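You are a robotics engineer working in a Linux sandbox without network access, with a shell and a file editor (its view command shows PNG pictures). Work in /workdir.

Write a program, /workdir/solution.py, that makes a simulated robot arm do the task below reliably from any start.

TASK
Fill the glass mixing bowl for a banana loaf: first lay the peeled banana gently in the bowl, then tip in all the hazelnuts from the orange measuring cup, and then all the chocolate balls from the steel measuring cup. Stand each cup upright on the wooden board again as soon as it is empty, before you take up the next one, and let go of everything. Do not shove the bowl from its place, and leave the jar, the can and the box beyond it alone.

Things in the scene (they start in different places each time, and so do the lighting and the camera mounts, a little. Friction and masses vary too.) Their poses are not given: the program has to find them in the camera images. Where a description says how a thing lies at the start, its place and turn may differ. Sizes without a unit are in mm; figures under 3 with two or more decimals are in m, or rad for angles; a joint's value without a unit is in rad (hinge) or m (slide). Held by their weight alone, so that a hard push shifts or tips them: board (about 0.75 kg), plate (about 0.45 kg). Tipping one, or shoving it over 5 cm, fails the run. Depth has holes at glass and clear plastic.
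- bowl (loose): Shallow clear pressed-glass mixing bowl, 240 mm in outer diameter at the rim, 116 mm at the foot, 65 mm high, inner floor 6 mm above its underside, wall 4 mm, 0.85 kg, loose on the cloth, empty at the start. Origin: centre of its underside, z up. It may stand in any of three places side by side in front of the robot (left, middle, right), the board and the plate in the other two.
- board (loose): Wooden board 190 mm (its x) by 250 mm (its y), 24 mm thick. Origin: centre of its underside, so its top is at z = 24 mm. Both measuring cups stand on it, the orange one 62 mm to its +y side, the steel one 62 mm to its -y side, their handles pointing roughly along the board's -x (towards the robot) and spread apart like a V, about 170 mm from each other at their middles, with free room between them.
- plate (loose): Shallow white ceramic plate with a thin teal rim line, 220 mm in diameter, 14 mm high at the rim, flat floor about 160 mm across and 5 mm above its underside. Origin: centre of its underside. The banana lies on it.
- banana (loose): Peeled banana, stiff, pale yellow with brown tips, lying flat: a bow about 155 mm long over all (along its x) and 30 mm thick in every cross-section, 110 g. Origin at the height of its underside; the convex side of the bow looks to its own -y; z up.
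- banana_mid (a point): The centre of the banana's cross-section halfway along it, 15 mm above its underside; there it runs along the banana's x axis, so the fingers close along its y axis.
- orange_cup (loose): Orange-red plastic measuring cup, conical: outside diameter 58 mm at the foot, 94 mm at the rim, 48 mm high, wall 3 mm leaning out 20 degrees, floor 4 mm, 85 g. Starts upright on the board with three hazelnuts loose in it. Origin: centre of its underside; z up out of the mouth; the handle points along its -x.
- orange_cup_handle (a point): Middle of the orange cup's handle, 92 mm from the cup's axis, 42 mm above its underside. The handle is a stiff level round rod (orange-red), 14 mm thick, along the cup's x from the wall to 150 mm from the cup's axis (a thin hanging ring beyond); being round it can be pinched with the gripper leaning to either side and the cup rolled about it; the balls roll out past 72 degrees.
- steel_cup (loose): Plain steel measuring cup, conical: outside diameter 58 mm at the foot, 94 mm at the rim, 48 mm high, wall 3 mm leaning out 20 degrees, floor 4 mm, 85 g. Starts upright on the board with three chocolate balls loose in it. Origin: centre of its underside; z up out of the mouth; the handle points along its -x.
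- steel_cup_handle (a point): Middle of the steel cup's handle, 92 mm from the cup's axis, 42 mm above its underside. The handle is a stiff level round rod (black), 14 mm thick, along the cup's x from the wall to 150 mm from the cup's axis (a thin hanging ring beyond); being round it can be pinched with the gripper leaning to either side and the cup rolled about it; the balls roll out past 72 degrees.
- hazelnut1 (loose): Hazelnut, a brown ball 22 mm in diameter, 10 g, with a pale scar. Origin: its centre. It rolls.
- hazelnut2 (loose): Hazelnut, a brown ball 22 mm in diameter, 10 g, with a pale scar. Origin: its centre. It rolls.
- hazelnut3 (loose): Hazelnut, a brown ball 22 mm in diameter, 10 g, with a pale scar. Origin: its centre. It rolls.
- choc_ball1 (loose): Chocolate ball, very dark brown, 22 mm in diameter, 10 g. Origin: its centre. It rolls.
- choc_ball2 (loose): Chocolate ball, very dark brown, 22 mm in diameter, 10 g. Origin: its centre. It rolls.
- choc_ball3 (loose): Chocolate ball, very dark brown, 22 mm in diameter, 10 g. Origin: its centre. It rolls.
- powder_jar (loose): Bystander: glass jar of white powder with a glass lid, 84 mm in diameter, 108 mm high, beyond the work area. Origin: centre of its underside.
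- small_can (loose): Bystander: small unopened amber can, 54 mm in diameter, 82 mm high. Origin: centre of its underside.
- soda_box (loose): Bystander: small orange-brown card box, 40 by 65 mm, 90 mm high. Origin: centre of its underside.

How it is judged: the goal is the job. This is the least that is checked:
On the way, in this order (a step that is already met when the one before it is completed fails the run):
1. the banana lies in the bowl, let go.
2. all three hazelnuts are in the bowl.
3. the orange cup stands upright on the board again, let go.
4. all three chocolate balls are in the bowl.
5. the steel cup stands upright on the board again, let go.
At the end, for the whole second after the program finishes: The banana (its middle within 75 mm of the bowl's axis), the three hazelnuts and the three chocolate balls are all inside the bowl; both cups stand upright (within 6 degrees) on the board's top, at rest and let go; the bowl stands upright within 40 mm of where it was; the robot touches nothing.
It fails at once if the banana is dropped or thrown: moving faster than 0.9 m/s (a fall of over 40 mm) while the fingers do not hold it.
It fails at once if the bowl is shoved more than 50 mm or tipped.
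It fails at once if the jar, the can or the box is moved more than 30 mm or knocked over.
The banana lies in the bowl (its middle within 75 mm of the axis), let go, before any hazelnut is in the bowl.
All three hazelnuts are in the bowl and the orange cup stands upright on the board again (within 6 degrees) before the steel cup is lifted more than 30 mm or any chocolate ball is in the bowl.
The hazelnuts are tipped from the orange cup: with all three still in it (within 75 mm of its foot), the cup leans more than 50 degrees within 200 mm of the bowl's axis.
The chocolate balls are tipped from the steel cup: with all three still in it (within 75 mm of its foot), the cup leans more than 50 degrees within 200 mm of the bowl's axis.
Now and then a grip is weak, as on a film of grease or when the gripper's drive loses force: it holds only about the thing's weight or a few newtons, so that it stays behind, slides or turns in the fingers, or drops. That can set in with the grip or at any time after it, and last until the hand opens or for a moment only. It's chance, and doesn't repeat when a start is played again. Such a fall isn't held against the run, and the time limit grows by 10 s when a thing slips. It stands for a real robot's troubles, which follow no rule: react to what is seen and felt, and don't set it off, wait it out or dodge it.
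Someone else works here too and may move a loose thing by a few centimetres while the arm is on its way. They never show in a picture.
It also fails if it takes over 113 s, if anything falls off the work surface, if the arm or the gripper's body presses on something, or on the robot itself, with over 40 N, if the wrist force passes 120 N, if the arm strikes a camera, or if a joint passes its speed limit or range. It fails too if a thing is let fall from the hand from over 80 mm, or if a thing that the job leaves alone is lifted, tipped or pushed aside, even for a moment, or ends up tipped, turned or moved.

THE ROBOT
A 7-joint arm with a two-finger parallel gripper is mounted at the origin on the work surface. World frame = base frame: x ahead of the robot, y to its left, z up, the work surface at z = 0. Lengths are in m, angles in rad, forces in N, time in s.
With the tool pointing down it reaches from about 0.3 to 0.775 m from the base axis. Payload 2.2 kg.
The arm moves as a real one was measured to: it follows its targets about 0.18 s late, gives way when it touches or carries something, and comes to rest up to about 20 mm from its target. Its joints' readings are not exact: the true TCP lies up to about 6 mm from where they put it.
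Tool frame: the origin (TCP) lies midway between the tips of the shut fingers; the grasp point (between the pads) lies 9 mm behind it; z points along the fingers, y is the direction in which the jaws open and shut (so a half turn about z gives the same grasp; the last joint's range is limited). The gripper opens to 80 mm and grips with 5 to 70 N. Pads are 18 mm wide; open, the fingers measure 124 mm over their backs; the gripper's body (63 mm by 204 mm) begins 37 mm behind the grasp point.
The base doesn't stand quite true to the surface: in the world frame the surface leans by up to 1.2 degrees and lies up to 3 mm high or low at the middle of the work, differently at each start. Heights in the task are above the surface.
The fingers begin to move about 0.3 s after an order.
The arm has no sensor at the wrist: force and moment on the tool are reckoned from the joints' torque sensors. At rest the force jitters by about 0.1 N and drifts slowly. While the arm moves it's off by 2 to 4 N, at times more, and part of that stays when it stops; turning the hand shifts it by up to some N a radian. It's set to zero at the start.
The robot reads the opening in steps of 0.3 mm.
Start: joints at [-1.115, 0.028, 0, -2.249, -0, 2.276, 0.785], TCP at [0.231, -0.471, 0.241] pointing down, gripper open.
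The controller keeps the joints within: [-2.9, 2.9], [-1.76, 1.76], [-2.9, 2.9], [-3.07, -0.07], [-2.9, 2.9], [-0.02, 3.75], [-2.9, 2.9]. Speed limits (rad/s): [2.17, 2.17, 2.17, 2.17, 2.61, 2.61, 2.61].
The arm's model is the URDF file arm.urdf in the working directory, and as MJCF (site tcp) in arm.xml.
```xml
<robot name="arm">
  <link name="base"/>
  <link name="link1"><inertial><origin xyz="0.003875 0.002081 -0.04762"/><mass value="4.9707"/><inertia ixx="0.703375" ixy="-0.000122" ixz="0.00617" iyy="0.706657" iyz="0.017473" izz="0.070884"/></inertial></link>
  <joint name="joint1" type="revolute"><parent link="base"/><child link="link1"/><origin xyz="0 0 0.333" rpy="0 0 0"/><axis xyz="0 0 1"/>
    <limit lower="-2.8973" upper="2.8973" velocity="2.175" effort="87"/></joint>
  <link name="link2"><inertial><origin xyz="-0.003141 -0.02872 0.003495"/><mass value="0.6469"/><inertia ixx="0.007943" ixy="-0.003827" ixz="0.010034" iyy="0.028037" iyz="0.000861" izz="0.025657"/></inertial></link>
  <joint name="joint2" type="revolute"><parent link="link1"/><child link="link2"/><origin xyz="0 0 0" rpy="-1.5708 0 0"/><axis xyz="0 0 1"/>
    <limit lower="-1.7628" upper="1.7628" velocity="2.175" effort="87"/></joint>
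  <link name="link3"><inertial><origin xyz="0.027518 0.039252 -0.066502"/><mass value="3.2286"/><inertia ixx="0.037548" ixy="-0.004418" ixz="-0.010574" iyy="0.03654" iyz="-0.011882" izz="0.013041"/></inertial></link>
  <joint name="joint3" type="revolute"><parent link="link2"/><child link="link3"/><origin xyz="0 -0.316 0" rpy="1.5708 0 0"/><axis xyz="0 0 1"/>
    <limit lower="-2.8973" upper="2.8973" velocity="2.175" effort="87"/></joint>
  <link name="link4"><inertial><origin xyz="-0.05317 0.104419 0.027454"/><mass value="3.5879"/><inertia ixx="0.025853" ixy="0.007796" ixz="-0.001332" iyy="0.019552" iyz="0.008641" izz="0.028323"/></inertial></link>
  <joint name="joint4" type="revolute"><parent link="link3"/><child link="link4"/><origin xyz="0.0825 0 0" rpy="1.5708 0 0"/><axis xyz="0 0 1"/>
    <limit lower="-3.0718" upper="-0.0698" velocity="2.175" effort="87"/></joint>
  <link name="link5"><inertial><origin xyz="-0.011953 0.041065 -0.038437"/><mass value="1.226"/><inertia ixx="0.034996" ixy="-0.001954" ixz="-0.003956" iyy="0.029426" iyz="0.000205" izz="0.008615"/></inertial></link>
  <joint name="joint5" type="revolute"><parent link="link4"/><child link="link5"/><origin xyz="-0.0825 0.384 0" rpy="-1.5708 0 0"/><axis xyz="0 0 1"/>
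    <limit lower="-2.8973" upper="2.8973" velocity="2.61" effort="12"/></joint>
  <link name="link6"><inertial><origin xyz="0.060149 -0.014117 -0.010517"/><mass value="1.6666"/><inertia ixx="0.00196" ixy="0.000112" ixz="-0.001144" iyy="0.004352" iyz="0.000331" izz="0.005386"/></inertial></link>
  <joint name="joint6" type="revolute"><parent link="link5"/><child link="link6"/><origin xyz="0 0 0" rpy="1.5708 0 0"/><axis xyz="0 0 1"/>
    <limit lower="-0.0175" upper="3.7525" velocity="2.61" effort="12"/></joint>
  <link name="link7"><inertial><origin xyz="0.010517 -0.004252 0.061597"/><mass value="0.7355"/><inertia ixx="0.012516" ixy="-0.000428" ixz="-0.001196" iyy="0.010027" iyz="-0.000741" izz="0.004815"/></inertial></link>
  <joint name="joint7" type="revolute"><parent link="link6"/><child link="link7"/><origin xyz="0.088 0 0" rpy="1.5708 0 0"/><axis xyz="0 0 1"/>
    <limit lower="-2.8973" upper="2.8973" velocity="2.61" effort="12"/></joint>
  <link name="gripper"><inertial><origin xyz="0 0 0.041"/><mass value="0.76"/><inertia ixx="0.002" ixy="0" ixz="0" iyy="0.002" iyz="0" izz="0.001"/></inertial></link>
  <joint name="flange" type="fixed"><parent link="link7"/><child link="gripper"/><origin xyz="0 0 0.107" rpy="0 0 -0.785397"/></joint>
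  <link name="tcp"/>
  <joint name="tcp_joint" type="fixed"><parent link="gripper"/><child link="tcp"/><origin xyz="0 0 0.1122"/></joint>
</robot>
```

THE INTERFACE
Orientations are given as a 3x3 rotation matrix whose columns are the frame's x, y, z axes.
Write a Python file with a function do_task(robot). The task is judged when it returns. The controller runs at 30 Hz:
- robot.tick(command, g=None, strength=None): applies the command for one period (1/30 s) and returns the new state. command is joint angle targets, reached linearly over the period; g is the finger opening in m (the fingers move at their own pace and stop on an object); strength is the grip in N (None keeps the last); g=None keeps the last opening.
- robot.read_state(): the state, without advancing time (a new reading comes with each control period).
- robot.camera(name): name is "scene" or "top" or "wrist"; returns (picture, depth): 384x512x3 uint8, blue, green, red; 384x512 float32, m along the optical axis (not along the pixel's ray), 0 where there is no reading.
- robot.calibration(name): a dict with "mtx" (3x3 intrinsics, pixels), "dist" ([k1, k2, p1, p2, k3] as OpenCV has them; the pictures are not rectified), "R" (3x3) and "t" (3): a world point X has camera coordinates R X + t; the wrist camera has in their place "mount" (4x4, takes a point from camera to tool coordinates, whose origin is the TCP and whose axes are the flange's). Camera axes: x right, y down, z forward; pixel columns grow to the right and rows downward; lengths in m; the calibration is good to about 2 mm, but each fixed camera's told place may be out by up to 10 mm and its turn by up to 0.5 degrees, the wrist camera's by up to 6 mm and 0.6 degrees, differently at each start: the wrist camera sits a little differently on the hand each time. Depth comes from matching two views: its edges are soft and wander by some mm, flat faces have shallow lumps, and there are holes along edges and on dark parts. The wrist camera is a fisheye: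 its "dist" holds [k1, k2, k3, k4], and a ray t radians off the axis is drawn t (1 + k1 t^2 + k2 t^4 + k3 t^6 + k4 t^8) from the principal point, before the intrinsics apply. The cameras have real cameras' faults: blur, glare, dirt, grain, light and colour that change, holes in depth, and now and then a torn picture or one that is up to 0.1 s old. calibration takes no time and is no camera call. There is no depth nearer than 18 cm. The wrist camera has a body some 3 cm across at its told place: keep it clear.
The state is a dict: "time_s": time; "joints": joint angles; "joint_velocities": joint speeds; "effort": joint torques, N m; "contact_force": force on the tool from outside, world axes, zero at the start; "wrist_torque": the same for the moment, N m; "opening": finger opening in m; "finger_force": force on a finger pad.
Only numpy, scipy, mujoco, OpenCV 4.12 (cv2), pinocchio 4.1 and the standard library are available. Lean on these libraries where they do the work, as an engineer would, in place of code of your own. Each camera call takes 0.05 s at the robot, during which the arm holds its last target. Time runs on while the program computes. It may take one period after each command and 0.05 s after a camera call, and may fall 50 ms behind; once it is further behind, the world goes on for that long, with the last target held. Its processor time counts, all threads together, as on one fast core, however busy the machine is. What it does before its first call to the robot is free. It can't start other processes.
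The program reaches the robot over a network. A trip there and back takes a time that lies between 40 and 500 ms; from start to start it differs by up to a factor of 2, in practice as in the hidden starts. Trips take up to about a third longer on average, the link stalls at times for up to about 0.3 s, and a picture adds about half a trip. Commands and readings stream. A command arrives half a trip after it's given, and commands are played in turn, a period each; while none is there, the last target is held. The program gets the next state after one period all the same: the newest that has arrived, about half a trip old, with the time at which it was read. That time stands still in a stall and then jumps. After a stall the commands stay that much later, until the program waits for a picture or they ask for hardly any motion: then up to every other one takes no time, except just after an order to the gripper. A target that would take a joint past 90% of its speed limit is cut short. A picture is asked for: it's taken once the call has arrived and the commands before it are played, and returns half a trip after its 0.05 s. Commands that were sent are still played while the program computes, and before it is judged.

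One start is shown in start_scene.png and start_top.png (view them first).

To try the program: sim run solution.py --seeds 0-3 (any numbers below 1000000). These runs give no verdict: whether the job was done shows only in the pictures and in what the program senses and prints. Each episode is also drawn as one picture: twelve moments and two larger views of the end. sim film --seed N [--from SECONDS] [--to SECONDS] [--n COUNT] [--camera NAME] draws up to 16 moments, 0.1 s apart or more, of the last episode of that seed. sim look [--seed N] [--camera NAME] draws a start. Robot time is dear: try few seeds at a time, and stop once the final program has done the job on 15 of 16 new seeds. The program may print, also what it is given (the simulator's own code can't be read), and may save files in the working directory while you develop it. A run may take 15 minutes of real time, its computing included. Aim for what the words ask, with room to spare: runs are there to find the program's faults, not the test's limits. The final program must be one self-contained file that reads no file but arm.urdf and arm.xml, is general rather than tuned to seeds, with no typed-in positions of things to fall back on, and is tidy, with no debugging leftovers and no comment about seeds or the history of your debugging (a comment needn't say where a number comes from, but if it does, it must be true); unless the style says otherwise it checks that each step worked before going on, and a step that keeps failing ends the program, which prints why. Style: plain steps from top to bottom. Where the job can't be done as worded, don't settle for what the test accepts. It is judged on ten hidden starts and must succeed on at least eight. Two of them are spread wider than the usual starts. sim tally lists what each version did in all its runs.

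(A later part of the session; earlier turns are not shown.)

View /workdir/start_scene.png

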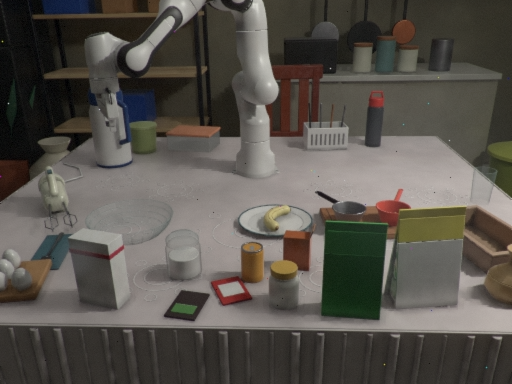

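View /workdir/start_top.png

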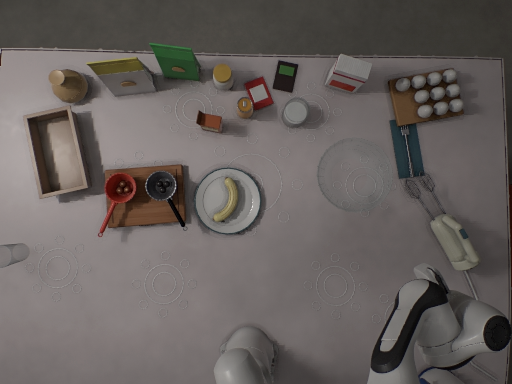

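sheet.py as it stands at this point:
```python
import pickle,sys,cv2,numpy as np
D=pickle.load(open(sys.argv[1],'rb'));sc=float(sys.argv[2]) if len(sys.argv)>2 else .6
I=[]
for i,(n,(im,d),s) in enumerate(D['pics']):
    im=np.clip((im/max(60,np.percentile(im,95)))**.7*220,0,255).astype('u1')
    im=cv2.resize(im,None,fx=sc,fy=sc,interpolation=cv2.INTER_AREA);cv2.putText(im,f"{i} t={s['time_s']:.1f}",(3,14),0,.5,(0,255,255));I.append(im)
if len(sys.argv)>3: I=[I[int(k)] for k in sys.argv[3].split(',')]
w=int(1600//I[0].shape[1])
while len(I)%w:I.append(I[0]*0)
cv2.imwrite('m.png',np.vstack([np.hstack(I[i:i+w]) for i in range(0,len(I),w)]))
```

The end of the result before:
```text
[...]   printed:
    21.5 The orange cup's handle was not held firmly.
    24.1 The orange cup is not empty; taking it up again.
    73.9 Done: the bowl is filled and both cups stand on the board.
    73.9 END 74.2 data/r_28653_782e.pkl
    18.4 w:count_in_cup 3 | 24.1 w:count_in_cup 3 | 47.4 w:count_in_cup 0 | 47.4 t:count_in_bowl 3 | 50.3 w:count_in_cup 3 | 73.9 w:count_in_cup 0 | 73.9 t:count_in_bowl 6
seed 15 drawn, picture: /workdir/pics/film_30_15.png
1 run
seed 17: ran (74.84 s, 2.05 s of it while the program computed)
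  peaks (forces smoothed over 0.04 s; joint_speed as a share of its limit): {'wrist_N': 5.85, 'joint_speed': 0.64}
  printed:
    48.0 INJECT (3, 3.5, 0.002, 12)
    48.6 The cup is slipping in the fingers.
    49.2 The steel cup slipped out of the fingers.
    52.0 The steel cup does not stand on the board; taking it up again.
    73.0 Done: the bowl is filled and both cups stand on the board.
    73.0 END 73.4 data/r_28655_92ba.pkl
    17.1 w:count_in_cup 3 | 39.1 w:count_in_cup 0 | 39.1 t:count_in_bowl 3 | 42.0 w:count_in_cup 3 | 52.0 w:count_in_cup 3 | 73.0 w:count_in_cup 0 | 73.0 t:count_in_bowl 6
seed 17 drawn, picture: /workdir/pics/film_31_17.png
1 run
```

```bash
cd /workdir; (cat dev.py; cat <<'E'
_tp=tipping
def tipping(bowl,yaw):
    if not any('pour True' in l for l in _LINE): return [raised(T,-0.035*i/15) for i,T in enumerate(_tp(pose([-0.21,0,0])@bowl,yaw))]
    return _tp(bowl,yaw)
E
) > dev_s.py; sim run dev_s.py --seeds 15; f=$(ls -t data/*.txt | head -1); sed -n '/pour True/,$p' $f | head -70; python3 sheet.py ${f%txt}pkl 0.5
```

View /workdir/m.png

```text
seed 15: stopped at 113.01 s: out of time (113.01 s, 2.12 s of it while the program computed)
  peaks (forces smoothed over 0.04 s; joint_speed as a share of its limit): {'wrist_N': 4.33, 'joint_speed': 0.63}
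  printed:
    46.5 Putting a spilt ball back in the cup.
    57.0 Putting a spilt ball back in the cup.
    67.2 Putting a spilt ball back in the cup.
    76.1 The orange cup is not empty; taking it up again.
seed 15 drawn, picture: /workdir/pics/film_32_15.png
1 run
31.1 :pour True
33.5 :grip [ 2. -2.  0.] 2
35.0 descend ([537, 349, 76] -37 180) True err [-2.6  0.8 -3.5]
37.6 :stand_cup None
39.1 w:cups steel([594, 183, 38] 27 2) orange([600, 300, 38] -36 1)
39.1 w:board ([575, 246, 36] -4 0)
39.1 w:count_in_cup 0
39.1 t:bowl ([527, -72, -7] 0 0)
39.1 t:count_in_bowl 3
42.0 w:cups orange([605, 304, 36] -36 1) steel([599, 186, 36] 26 2)
42.0 w:board ([578, 246, 34] -4 0)
42.0 w:count_in_cup 3
42.0 :choose_pinch ([-78, 0, 33] 0 180)
44.0 descend ([529, 151, 67] 26 180) True err [-0.7 -1.7 -2. ]
46.9 :grip [-3.  0.  0.] -4
46.9 :plan_pour 52
>> INJECT (3, 3.5, 0.002, 12)
>> The cup is slipping in the fingers.
48.6 :pour False
>> The steel cup slipped out of the fingers.
50.8 :stand_cup None
52.0 w:cups steel([494, -71, 43] 46 1)
52.0 w:board None
52.0 w:count_in_cup 3
>> The steel cup does not stand on the board; taking it up again.
52.0 :choose_pinch ([-78, 0, 33] 0 180)
54.0 descend ([439, -126, 76] 46 179) True err [-1.3  2.1 -2.1]
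56.9 :grip [-5. -4.  0.] -4
56.9 :plan_pour 52
58.4 :grip [-5. -4.  0.] -4
58.4 t:bowl ([527, -72, -7] 0 0)
58.4 :plan_pour 52
62.0 t:bowl ([524, -72, -6] 0 0)
62.0 t:board ([574, 249, 24] -2 0)
62.0 t:cups orange([595, 298, 25] -36 5)
65.0 :grip [-7. -4.  0.] -4
65.0 :pour True
67.5 :grip [-5. -2.  0.] -4
68.9 descend ([527, 148, 73] 29 180) True err [-1.8  1.5 -2.6]
71.6 :stand_cup None
73.0 w:cups orange([605, 303, 35] -36 2) steel([605, 188, 35] 29 2)
73.0 w:board ([578, 246, 34] -4 0)
73.0 w:count_in_cup 0
73.0 t:bowl ([527, -72, -6] 0 0)
73.0 t:count_in_bowl 6
>> Done: the bowl is filled and both cups stand on the board.
>> END 73.4 data/r_28655_92ba.pkl
```

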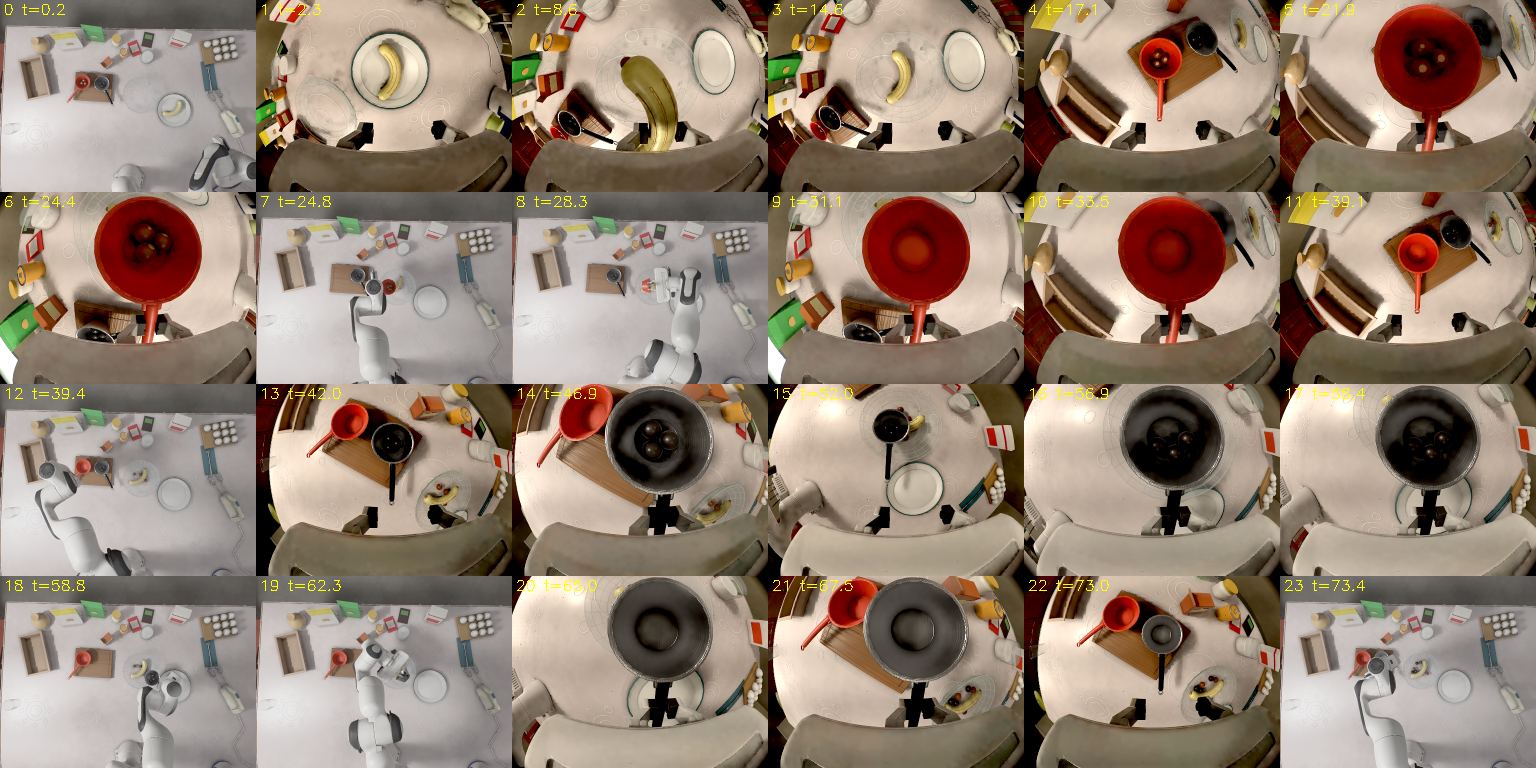

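```bash
cd /workdir; sim film --seed 15 --from 41 --to 101 --n 12 --camera top; cat solution.py | sed -n '/^class Scene/,$p'
```

```text
picture: /workdir/pics/part_1_15.png
class Scene:
    """Where everything was last seen, and the looks that keep it up to date."""

    def __init__(self, arm):
        self.arm = arm
        self.top, self.wrist = Camera(arm, "top"), Camera(arm, "wrist")
        for _ in range(TRIES):
            self.first_view = view = self.top.look()
            self.bowl, self.banana = find_bowl(view), find_banana(view)
            self.board, self.cups = find_board(view), find_cups(view)
            if len(self.cups) == 2 and not any(T is None for T in (self.bowl, self.banana, self.board)):
                break
        else:
            raise StepFailed("the top camera does not show the bowl, the banana, the board and both cups")
        self.homes = {name: np.linalg.inv(self.board) @ levelled(cup) for name, cup in self.cups.items()}
        self.balls = {"orange": 3, "steel": 3}
        self.clutter = find_clutter(view, self.bowl, self.board)
        self.first_seen = {"bowl": self.bowl, "banana": self.banana, "board": self.board}
        self.offsets, self.shift = [], np.zeros(2)

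    def align_top_camera(self, name, seen):
        """Learn the top camera's offset from the first wrist sightings; the median allows for a moved thing."""
        if name not in self.first_seen:
            return
        offset = seen[:2, 3] - self.first_seen.pop(name)[:2, 3]
        if np.linalg.norm(offset) < 0.03:
            self.offsets.append(offset)
            step = np.median(self.offsets, axis=0) - self.shift
            self.shift += step
            self.top.mount = pose([*step, 0]) @ self.top.mount
            self.clutter += [*step, 0]
            if "bowl" in self.first_seen:
                self.bowl = pose([*step, 0]) @ self.bowl
            if "board" in self.first_seen:
                self.board = pose([*step, 0]) @ self.board
                self.cups = {name: pose([*step, 0]) @ cup for name, cup in self.cups.items()}

    def ground(self, T):
        """About the z of the work surface under a pose."""
        return self.first_view.surface(T[:3, 3])

    def look_from_top(self, standing_cups=()):
        """Follow the bowl, the board and the named cups if they show; heights stay as the wrist saw them."""
        view = self.top.look()

        def followed(old, new):
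            return old if new is None or gap(old, new) > 0.08 else at_height(new, old[2, 3])

        self.bowl = followed(self.bowl, find_bowl(view))
        if standing_cups:
            self.board = followed(self.board, find_board(view))
            cups = find_cups(view)
            self.cups.update({name: followed(self.cups[name], cups.get(name)) for name in standing_cups})
        return view

    def step_aside(self, turn=0.0):
        """Draw the hand back out of the top camera's way, and by turn towards the other side."""
        side = bearing(self.arm.target[:3, 3])
        side -= np.copysign(turn, side)
        self.arm.travel(hand_down([*(0.31 * unit(side)), 0.27], side))
        self.arm.wait(0.3)

    def look_at_bowl(self):
        for _ in range(TRIES):
            view = self.wrist.look()
            bowl = find_bowl(view)
            if bowl is not None and gap(bowl, self.bowl) < 0.1:
                self.bowl = bowl
                self.align_top_camera("bowl", bowl)
                return view
            self.arm.move(raised(self.arm.target, 0.02))
        raise StepFailed("the bowl is not to be seen from above it")

    def look_for_banana(self):
        """Hover over the banana and measure it, asking the top camera if it is not there."""
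        arm = self.arm
        for _ in range(TRIES):
            over = hand_down(self.banana[:3, 3] + [0, 0, LOOK_HEIGHT - 0.01], across(self.banana))
            arm.travel(over @ pose([-0.025, 0, 0]))
            view = self.wrist.look()
            seen = find_banana(view)
            if seen is None:
                self.step_aside()
                seen = find_banana(self.top.look())
            elif gap(seen, over) < 0.06:
                self.banana = seen
                self.align_top_camera("banana", seen)
                return view
            self.banana = self.banana if seen is None else seen
        raise StepFailed("the banana is not to be found")

    def look_for_cup(self, name):
        """Hover over a cup and measure it, asking the top camera if it is not there."""
        arm = self.arm

        def find(view):
            upright = find_cups(view)
            if OTHER[name] in upright and gap(upright[OTHER[name]], self.cups[OTHER[name]]) < 0.08:
                self.cups[OTHER[name]] = upright[OTHER[name]]
            if name in upright and tilt(upright[name]) < 0.07:
                return upright[name]
            fallen = find_fallen_cup(view, name, self.cups[OTHER[name]])
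            return upright.get(name) if fallen is None else fallen

        arm.set_fingers(0.06)
        for attempt in range(TRIES):
            cup = self.cups[name]
            height = self.ground(cup) + LOOK_HEIGHT + (0.02 if self.on_board(cup) and not attempt else 0.06)
            over = hand_down([*transform(cup, [-PINCH_REACH, 0, HANDLE_HEIGHT])[:2], height], heading(cup))
            if not arm.can_reach(over):
                over = hand_down([*cup[:2, 3], over[2, 3]], bearing(cup[:3, 3])) @ pose([-0.04, 0, 0])
            arm.travel(over)
            view = self.wrist.look()
            seen = find(view)
            if seen is None:
                self.step_aside()
                seen = find(self.top.look())
            elif gap(seen, cup) < 0.06:
                self.cups[name] = seen
                board = find_board(view)
                if board is not None and gap(board, self.board) < 0.08:
                    self.board = board
                    self.align_top_camera("board", board)
                if tilt(seen) < 0.1:
                    self.balls[name] = count_in_cup(view, seen)
                else:
                    self.balls[name] = min(self.balls[name], 1)
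                return view
            self.cups[name] = cup if seen is None else seen
        raise StepFailed(f"the {name} cup is not to be found")

    def on_board(self, cup):
        """Whether a cup stands upright with its foot on the board."""
        place = transform(np.linalg.inv(self.board), cup[:3, 3])
        return (tilt(cup) < np.radians(6) and abs(place[2]) < 0.01
                and np.all(np.abs(place[:2]) < BOARD_SIZE / 2 - FOOT_RADIUS + 0.005))

    def accounts_for(self, name, wanted, view):
        """Whether the balls in the cup and those a view shows in the bowl make up the number wanted."""
        return self.balls[name] + count_in_bowl(view, self.bowl) >= wanted

    def look_for_spilt_balls(self, name, wanted):
        """Where loose balls lie, if any are missing. A second look uncovers what the arm hid in the first."""
        first = View(self.top, self.top.mount, self.first_view.picture, self.first_view.depth)
        for turn in (0.0, 1.0):
            self.step_aside(turn)
            view = self.look_from_top([other for other, cup in self.cups.items() if self.on_board(cup)])
            if self.accounts_for(name, wanted, view):
                break
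            spots = find_spilt_balls(view, first, self.bowl, self.board, self.cups.values())
            if spots or not self.on_board(self.cups[name]):
                return spots
        return []

    def obstacles(self, view):
        """Points for the hand to keep off: what a wrist view shows, the rims and the clutter."""
        around = view.points[(view.heights > 0.02) & (np.linalg.norm(view.points - view.place[:3, 3], axis=1) < 0.4)]
        rims = [transform(cup, circle(RIM_RADIUS, CUP_HEIGHT, 60)) for cup in self.cups.values()]
        rims.append(transform(self.bowl, circle(BOWL_RADIUS, BOWL_HEIGHT, 180)))
        return np.vstack([around[::max(1, len(around) // 2500)], *rims, self.clutter])

    def free_spot(self, name):
        """Where on the board to stand a cup: its first place, or the nearest that is well clear."""
        home, other = self.homes[name], np.linalg.inv(self.cups[OTHER[name]]) @ self.board
        handle = [[-reach, side, HANDLE_HEIGHT] for reach in (0.07, 0.09) for side in (-0.03, 0.03)]
        outline = np.vstack([circle(RIM_RADIUS, HANDLE_HEIGHT, 24), handle, [[-HANDLE_REACH, 0, HANDLE_HEIGHT]]])
        limit = BOARD_SIZE / 2 - FOOT_RADIUS - 0.02
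        spots = np.array([[x, y, 0] for x in np.linspace(-limit[0], limit[0], 21)
                          for y in np.linspace(-limit[1], limit[1], 33)])
        outlines = transform(other, outline @ home[:3, :3].T + spots[:, None])
        room = np.minimum(*cup_distances(outlines)).min(axis=1)
        cost = np.linalg.norm(spots[:, :2] - home[:2, 3], axis=1) + 10 * np.maximum(0, 0.022 - room)
        cost[np.linalg.norm(transform(other, spots)[:, :2], axis=1) < 2 * RIM_RADIUS] = np.inf
        return self.board @ pose(spots[np.argmin(cost)], heading(home))


def across(banana):
    """The hand's yaw for closing across the banana, with the camera on the side away from the base."""
    outward = bearing(banana[:3, 3]) + 0.2
    return outward + wrap(2 * (heading(banana) - outward)) / 2


# ---------------------------------------------------------------- the banana

def lay_banana(arm, scene):
    """Step 1: the banana lies in the bowl, let go."""
    arm.set_fingers(0.07)
    view = scene.look_for_banana()
    for _ in range(TRIES):
        if pick_up_banana(arm, scene, view):
            lower_banana_into_bowl(arm, scene)
        else:
            print("The banana was not held; trying again.")
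        arm.set_fingers(0.055)
        view = scene.look_for_banana()
        bowl = find_bowl(view)
        if bowl is not None and gap(bowl, scene.bowl) < 0.06:
            scene.bowl = bowl
        if gap(scene.banana, scene.bowl) < 0.055 and scene.banana[2, 3] - scene.bowl[2, 3] < 0.055:
            return
        arm.set_fingers(0.07)
    raise StepFailed("the banana could not be laid in the bowl")


def pick_up_banana(arm, scene, view):
    """Grip the banana across its middle, squarely unless the gripper's body would touch a neighbour."""
    obstacles = scene.obstacles(view)
    obstacles = obstacles[np.linalg.norm(obstacles - scene.banana[:3, 3], axis=1) < 0.2]
    obstacles = obstacles[obstacles[:, 2] > scene.banana[2, 3] + BANANA_THICKNESS / 2 + 0.006]
    square = hand_down(scene.banana[:3, 3], across(scene.banana))
    grasp, best_cost = None, np.inf
    for aside, turn, roll in product((0, 0.01, -0.01), (0, 0.3, -0.3), (0, 0.2, -0.2)):
        hand = square @ pose([0, aside, 0], turn, 0, roll) @ pose([0, 0, PAD_DEPTH - 0.001 - 0.015 * abs(roll)])
        cost = 10 * abs(aside) + abs(turn) + 1.5 * abs(roll)
        if cost < best_cost:
            cost += 100 * max(0, 0.012 - clearance([hand], obstacles))
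            if cost < best_cost:
                grasp, best_cost = hand, cost
    if not arm.descend(grasp):
        return False
    if arm.grip(BANANA_THICKNESS, 30, weight=1.1):
        return True
    arm.release(0.055)
    return False


def lower_banana_into_bowl(arm, scene):
    """Carry the banana over, sink until it rests on the glass, and let go."""
    yaw = heading(arm.target) + (bearing(scene.bowl[:3, 3]) - bearing(arm.target[:3, 3])) / 2
    over = hand_down(scene.bowl[:3, 3] + [0, 0, LOOK_HEIGHT - 0.01], yaw) @ pose([-0.025, 0, 0])
    arm.move(raised(arm.target, 0.03), speed=0.12, until=arm.lost)
    if not arm.lost():
        arm.travel(over, speed=0.45, until=arm.lost)
    if not arm.lost():
        offset = banana_offset(scene.look_at_bowl())
        offset -= np.clip(offset, -0.008, 0.008)
        low = hand_down(scene.bowl[:3, 3] + [0, 0, 0.032], yaw) @ pose([-offset, 0, 0])
        arm.descend(low, until=arm.lost)
    if arm.lost():
        print("The banana slipped out of the fingers.")
    else:
        arm.touch_down(arm.target[2, 3] - scene.bowl[2, 3] - 0.008)
    scene.banana = pose([*arm.tool[:2, 3], scene.bowl[2, 3] + BANANA_THICKNESS / 2], heading(arm.tool))
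    arm.release(0.055)


# ---------------------------------------------------------------- the cups

def empty_cup(arm, scene, name, wanted):
    """Steps 2 and 3, or 4 and 5: the cup is tipped out, leaving `wanted` balls in the bowl, and stood on the board."""
    view = scene.look_for_cup(name)
    scene.balls[name], spilt = 3, []
    for _ in range(TRIES + 2):
        grip = pick_up_cup(arm, scene, name, view)
        if grip is not None:
            can_pour = scene.balls[name] > 0 and not spilt and underside(grip) > 0.005
            level = can_pour and pour(arm, scene, name, grip)
            stand_cup(arm, scene, name, grip, level)

        view = scene.look_for_cup(name)
        standing = scene.on_board(scene.cups[name])
        # Spilt balls go back in the cup once it stands on the board, and are tipped in with the rest.
        sure = scene.balls[name] == 3 or scene.accounts_for(name, wanted, scene.look_from_top())
        spilt = []
        if not sure and (standing or scene.balls[name] > 0):
            spilt = scene.look_for_spilt_balls(name, wanted)
            if standing:
                return_balls(arm, scene, name, wanted, spilt)
                spilt = []
            if scene.balls[name] > 0:
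                view = scene.look_for_cup(name)

        if standing and scene.balls[name] == 0:
            if not sure:
                check_bowl(arm, scene, name, wanted)
            return
        print(f"The {name} cup {'is not empty' if standing else 'does not stand on the board'}; taking it up again.")
    raise StepFailed(f"the {name} cup could not be emptied and stood on the board")


def check_bowl(arm, scene, name, wanted):
    """Settle a doubtful count of the balls in the bowl, from close above it if need be."""
    if scene.accounts_for(name, wanted, scene.look_from_top()):
        return
    arm.travel(hand_down(scene.bowl[:3, 3] + [0, 0, LOOK_HEIGHT], bearing(scene.bowl[:3, 3])) @ pose([-0.05, 0, 0]))
    if not any(scene.accounts_for(name, wanted, scene.look_at_bowl()) for _ in range(2)):
        raise StepFailed(f"a ball from the {name} cup is not in the bowl and cannot be found")


def pinch(roll, lean, reach):
    """The tool's pose in a cup's frame when it holds the handle."""
    return pose([-reach, 0, HANDLE_HEIGHT], 0, 0, roll) @ pose(pitch=lean, roll=np.pi) @ pose([0, 0, PAD_DEPTH])


def choose_pinch(arm, cup, obstacles, floor):
    """The squarest pinch that keeps the hand upright and clear of everything."""
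    options = []
    rolls, leans = np.radians([0, 12, -12, 24, -24, 33, -33, 48, -48, 63, -63]), np.radians([0, 15, -15, 30, -30])
    for roll, lean, reach in product(rolls, leans, (PINCH_REACH, 0.1, 0.12)):
        hand = cup @ pinch(roll, lean, reach)
        cost = abs(roll) + abs(lean) + 0.8 * (np.pi - tilt(hand)) + 10 * (reach - PINCH_REACH)
        if underside(hand) > floor + 0.012 and tilt(hand) > np.radians(125):
            options.append((cost, roll, lean, reach))
    obstacles = obstacles[np.linalg.norm(obstacles - cup[:3, 3], axis=1) < 0.35]
    foreign = obstacles[np.minimum(*cup_distances(transform(np.linalg.inv(cup), obstacles))) > 0.007]
    for room, in_the_way in ((0.016, 4), (0.005, 4), (0.005, np.inf)):
        for _, *choice in sorted(options)[:50]:
            hand = cup @ pinch(*choice)
            if (in_fingers_way(hand, 0.06, foreign) < in_the_way
                    and clearance([hand, backed(hand, 0.04)], obstacles) > room and arm.can_reach(hand)):
                return pinch(*choice)
    raise StepFailed("there is no room for the hand at the cup's handle")


def pick_up_cup(arm, scene, name, view):
    """Pinch the handle. Returns the tool's pose in the cup's frame, or None if the pinch did not take."""
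    cup = scene.cups[name]
    if scene.on_board(cup):
        handle = transform(cup, [-PINCH_REACH, 0, HANDLE_HEIGHT])
        cup = pose(handle, heading(cup)) @ pose([PINCH_REACH, 0, -HANDLE_HEIGHT])
    grip = choose_pinch(arm, cup, scene.obstacles(view), view.surface(cup[:3, 3]))
    hand = cup @ grip
    if abs(wrap(heading(hand) - heading(arm.target))) > 0.6:
        arm.travel(at_height(hand, arm.target[2, 3]))
    if arm.descend(hand) and arm.grip(2 * HANDLE_RADIUS, 70, weight=1.0):
        return grip
    print(f"The {name} cup's handle was not held firmly.")
    arm.release(0.045)
    arm.move(backed(arm.target, 0.05))
    return None


def slipped(arm, scene, grip):
    """Whether the pinch feels weak, or the wrist camera shows that the cup has moved in it."""
    if not arm.weak():
        _, picture, _ = scene.wrist.snap()
        seen = find_grip(scene.wrist, picture, grip)
        if not arm.weak() and not differs(grip, seen):
            return False
    print("The cup is slipping in the fingers.")
    return True


def differs(grip, seen):
    change = difference(grip, seen)
    return np.linalg.norm(change[3:]) > np.radians(11) or abs(change[0]) > 0.016


def tipping(bowl, yaw):
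    """Poses of a cup as it tips forward over its far lip, just short of the bowl's middle."""
    poses = []
    for pitch in np.linspace(0, POUR_ANGLE, 16):
        foot_below_lip = CUP_HEIGHT * np.cos(pitch) - (RIM_RADIUS - FOOT_RADIUS) * np.sin(pitch)
        lowest = np.interp(pitch, [0, 0.8], [CARRY_HEIGHT, POUR_HEIGHT])
        lip = bowl[:3, 3] + [*(-0.02 * unit(yaw)), lowest + max(0, foot_below_lip)]
        poses.append(pose(lip, yaw, pitch) @ pose([-RIM_RADIUS, 0, -CUP_HEIGHT]))
    return poses


def plan_pour(arm, scene, grip, yaws):
    """Of the ways to face the bowl, the shortest with room for the joints and the hand: yaw, carry, tip."""
    cup = arm.target @ np.linalg.inv(grip)
    lifted = at_height(levelled(cup), max(cup[2, 3], scene.ground(cup) + CARRY_HEIGHT))
    best, best_cost = None, np.inf
    for yaw in yaws:
        cups = tipping(scene.bowl, yaw)
        carry, tip = [T @ grip for T in route(cup, lifted, cups[0])], [T @ grip for T in cups]
        path = arm.plan(carry[::2] + tip)
        if path is None:
            continue
        joint_room = np.minimum(path - arm.LOW, arm.HIGH - path).min()
        hand_room = clearance(carry[::3] + tip[::3], scene.clutter)
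        cost = (np.abs(np.diff(path, axis=0)).max(axis=1).sum()
                + 8 * max(0, 0.2 - joint_room) + 200 * max(0, 0.035 - hand_room))
        if hand_room > 0.005 and cost < best_cost:
            best, best_cost = (yaw, carry, tip), cost
    return best


def pour(arm, scene, name, grip):
    """Carry the cup to the bowl, tip it and level it again. Breaks off, returning False, if it slips."""
    arm.move(raised(arm.target, 0.045), speed=0.12, until=arm.weak)
    if slipped(arm, scene, grip):
        return False
    yaws = bearing(scene.bowl[:3, 3]) + np.radians([sign * turn for sign in (1, -1) for turn in range(60, 136, 15)])
    plan = plan_pour(arm, scene, grip, yaws)
    if plan is not None:
        arm.follow(plan[1], 0.38, 1.4, until=arm.weak)
        if slipped(arm, scene, grip):
            return False
        scene.look_from_top()
        plan = plan_pour(arm, scene, grip, plan[:1]) or plan_pour(arm, scene, grip, yaws)
    if plan is None:
        stand_cup(arm, scene, name, grip, level=True)
        raise StepFailed("the arm cannot tip the cup over the bowl")
    _, carry, tip = plan
    turn = np.array([0.95] * (len(carry) + 11) + [0.5] * 5)
    if not arm.follow(carry + tip, 0.2, turn, until=arm.weak):
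        arm.wait(0.6)
        scene.balls[name] = 0
        scene.look_from_top([OTHER[name]])
        if not arm.weak() and not arm.follow(tip[::-1], 0.35, 1.4, until=arm.weak):
            return not slipped(arm, scene, grip)
    print("The cup is slipping in the fingers.")
    if not arm.lost():
        arm.move(raised(arm.target, 0.03), raised(tip[0], 0.07), speed=0.25, until=arm.lost)
    return False


def stand_cup(arm, scene, name, grip, level):
    """Stand the held cup on the board and let go. Unless it is known to hang level, it is carried higher."""
    spot = scene.free_spot(name)
    hand = hand_for_standing(arm, scene, spot, grip)
    if gap(arm.target, hand) > 0.03 and not arm.lost():
        over = raised(hand, CARRY_HEIGHT - BOARD_HEIGHT)
        if not level or arm.travel(over, speed=0.4, until=arm.weak):
            arm.travel(raised(over, 0.06), speed=0.3, until=arm.lost)
    seen = grip
    if not arm.lost():
        seen = find_grip(scene.wrist, scene.wrist.snap()[1], grip)
        seen = seen if differs(grip, seen) else grip
        # The foot's lowest edge goes to its place first, and the cup is then eased down about that edge.
        hanging = hand @ np.linalg.inv(seen)
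        foot = circle(FOOT_RADIUS, 0, 36)
        edge = foot[np.argmin(transform(hanging, foot)[:, 2])]
        touching = displaced(hand, np.r_[transform(spot, edge) - transform(hanging, edge), 0, 0, 0])
        pads = transform(spot @ seen, [0, 0, -PAD_DEPTH])
        resting = displaced(hand, np.r_[pads - transform(hand, [0, 0, -PAD_DEPTH]), 0, 0, 0])
        margin = 0.006 if seen is grip else 0.012
        arm.descend(raised(touching, margin), until=arm.lost)
    if arm.lost():
        print(f"The {name} cup slipped out of the fingers.")
        below = transform(arm.tool @ np.linalg.inv(grip), [0, 0, 0])
        scene.cups[name] = pose([*below[:2], scene.bowl[2, 3]], heading(arm.tool))
        arm.release(0.06)
        arm.move(raised(arm.target, 0.04))
        return
    arm.touch_down(2 * margin)
    if arm.tool[2, 3] - resting[2, 3] > 0.005:
        arm.set_fingers(0.0, 5)
        arm.wait(0.3)
        arm.move(resting, speed=0.06)
        arm.wait(0.3)
    arm.release(0.04)
    arm.move(backed(arm.target, 0.03), speed=0.2)
    scene.cups[name] = spot


def hand_for_standing(arm, scene, spot, grip):
    """The hand's pose with the cup level on the spot, or turned as much more upright as it needs to be."""
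    level = spot @ grip
    pads = level @ pose([0, 0, -PAD_DEPTH])
    upright = difference(pads, hand_down(pads[:3, 3], heading(pads)))
    for share in np.linspace(0, 1, 9):
        hand = displaced(pads, share * upright) @ pose([0, 0, PAD_DEPTH])
        if underside(hand) > spot[2, 3] + 0.008 and clearance([hand], scene.clutter) > 0.004 and arm.can_reach(hand):
            return hand
    return level


def return_balls(arm, scene, name, wanted, spots):
    """Put the balls at those spots back in the cup, looking again for any that get away."""
    for _ in range(TRIES):
        results = [return_ball(arm, scene, name, spot) for spot in spots]
        scene.balls[name] += results.count(True)
        if all(result is None for result in results) or scene.balls[name] >= 3:
            return
        spots = scene.look_for_spilt_balls(name, wanted)
    raise StepFailed("spilt balls could not be picked up")


def return_ball(arm, scene, name, spot):
    """Put the ball at a spot in the cup. None if no ball is to be had there, False if it got away."""
    on_board = np.all(np.abs(transform(np.linalg.inv(scene.board), [*spot, 0])[:2]) < BOARD_SIZE / 2)
    floor = BOARD_HEIGHT if on_board else 0.0
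    lean = np.interp(np.linalg.norm(spot), [0.22, 0.34], [0.5, 0])  # near the base the fingers must point inwards

    def hand_at(point, turn=0.0):
        return pose(point, bearing(spot), lean) @ hand_down([0, 0, -0.004], turn)

    over = backed(hand_at([*spot, scene.first_view.surface(spot) + floor]), 0.17)
    if not arm.can_reach(over) or clearance([over], scene.clutter) < 0.02:
        return None
    arm.set_fingers(0.044)
    arm.travel(over)
    view = scene.wrist.look()
    ball = find_ball(view, spot, floor)
    if ball is None:
        return None
    obstacles = scene.obstacles(view)
    beside = view.points[(np.linalg.norm(view.points - ball, axis=1) > 0.015) & (view.points[:, 2] > ball[2] - 0.002)]
    hands = [hand_at(ball, turn) for turn in np.radians([0, 30, -30, 60, -60, 90] if lean == 0 else [0])]
    hands = [hand for hand in hands if clearance([hand], obstacles) > 0.005 and arm.can_reach(hand)]
    if not hands:
        return None
    print("Putting a spilt ball back in the cup.")
    held = (arm.descend(min(hands, key=lambda hand: in_fingers_way(hand, 0.044, beside)))
            and arm.grip(2 * BALL_RADIUS, 15, weight=0.1))
    if held:
        cup = scene.cups[name]
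        inside = hand_down(cup[:3, 3] + [0, 0, 0.034], heading(cup))
        arm.travel(raised(inside, 0.06), until=arm.lost)
        held = not arm.lost() and arm.descend(inside)
    arm.release(0.036)
    return bool(held)


# ---------------------------------------------------------------- the task

def do_task(robot):
    arm = Arm(robot)
    try:
        scene = Scene(arm)
        lay_banana(arm, scene)
        empty_cup(arm, scene, "orange", wanted=3)
        empty_cup(arm, scene, "steel", wanted=6)
    except StepFailed as reason:
        print(f"Stopped: {reason}.")
    else:
        print("Done: the bowl is filled and both cups stand on the board.")
```

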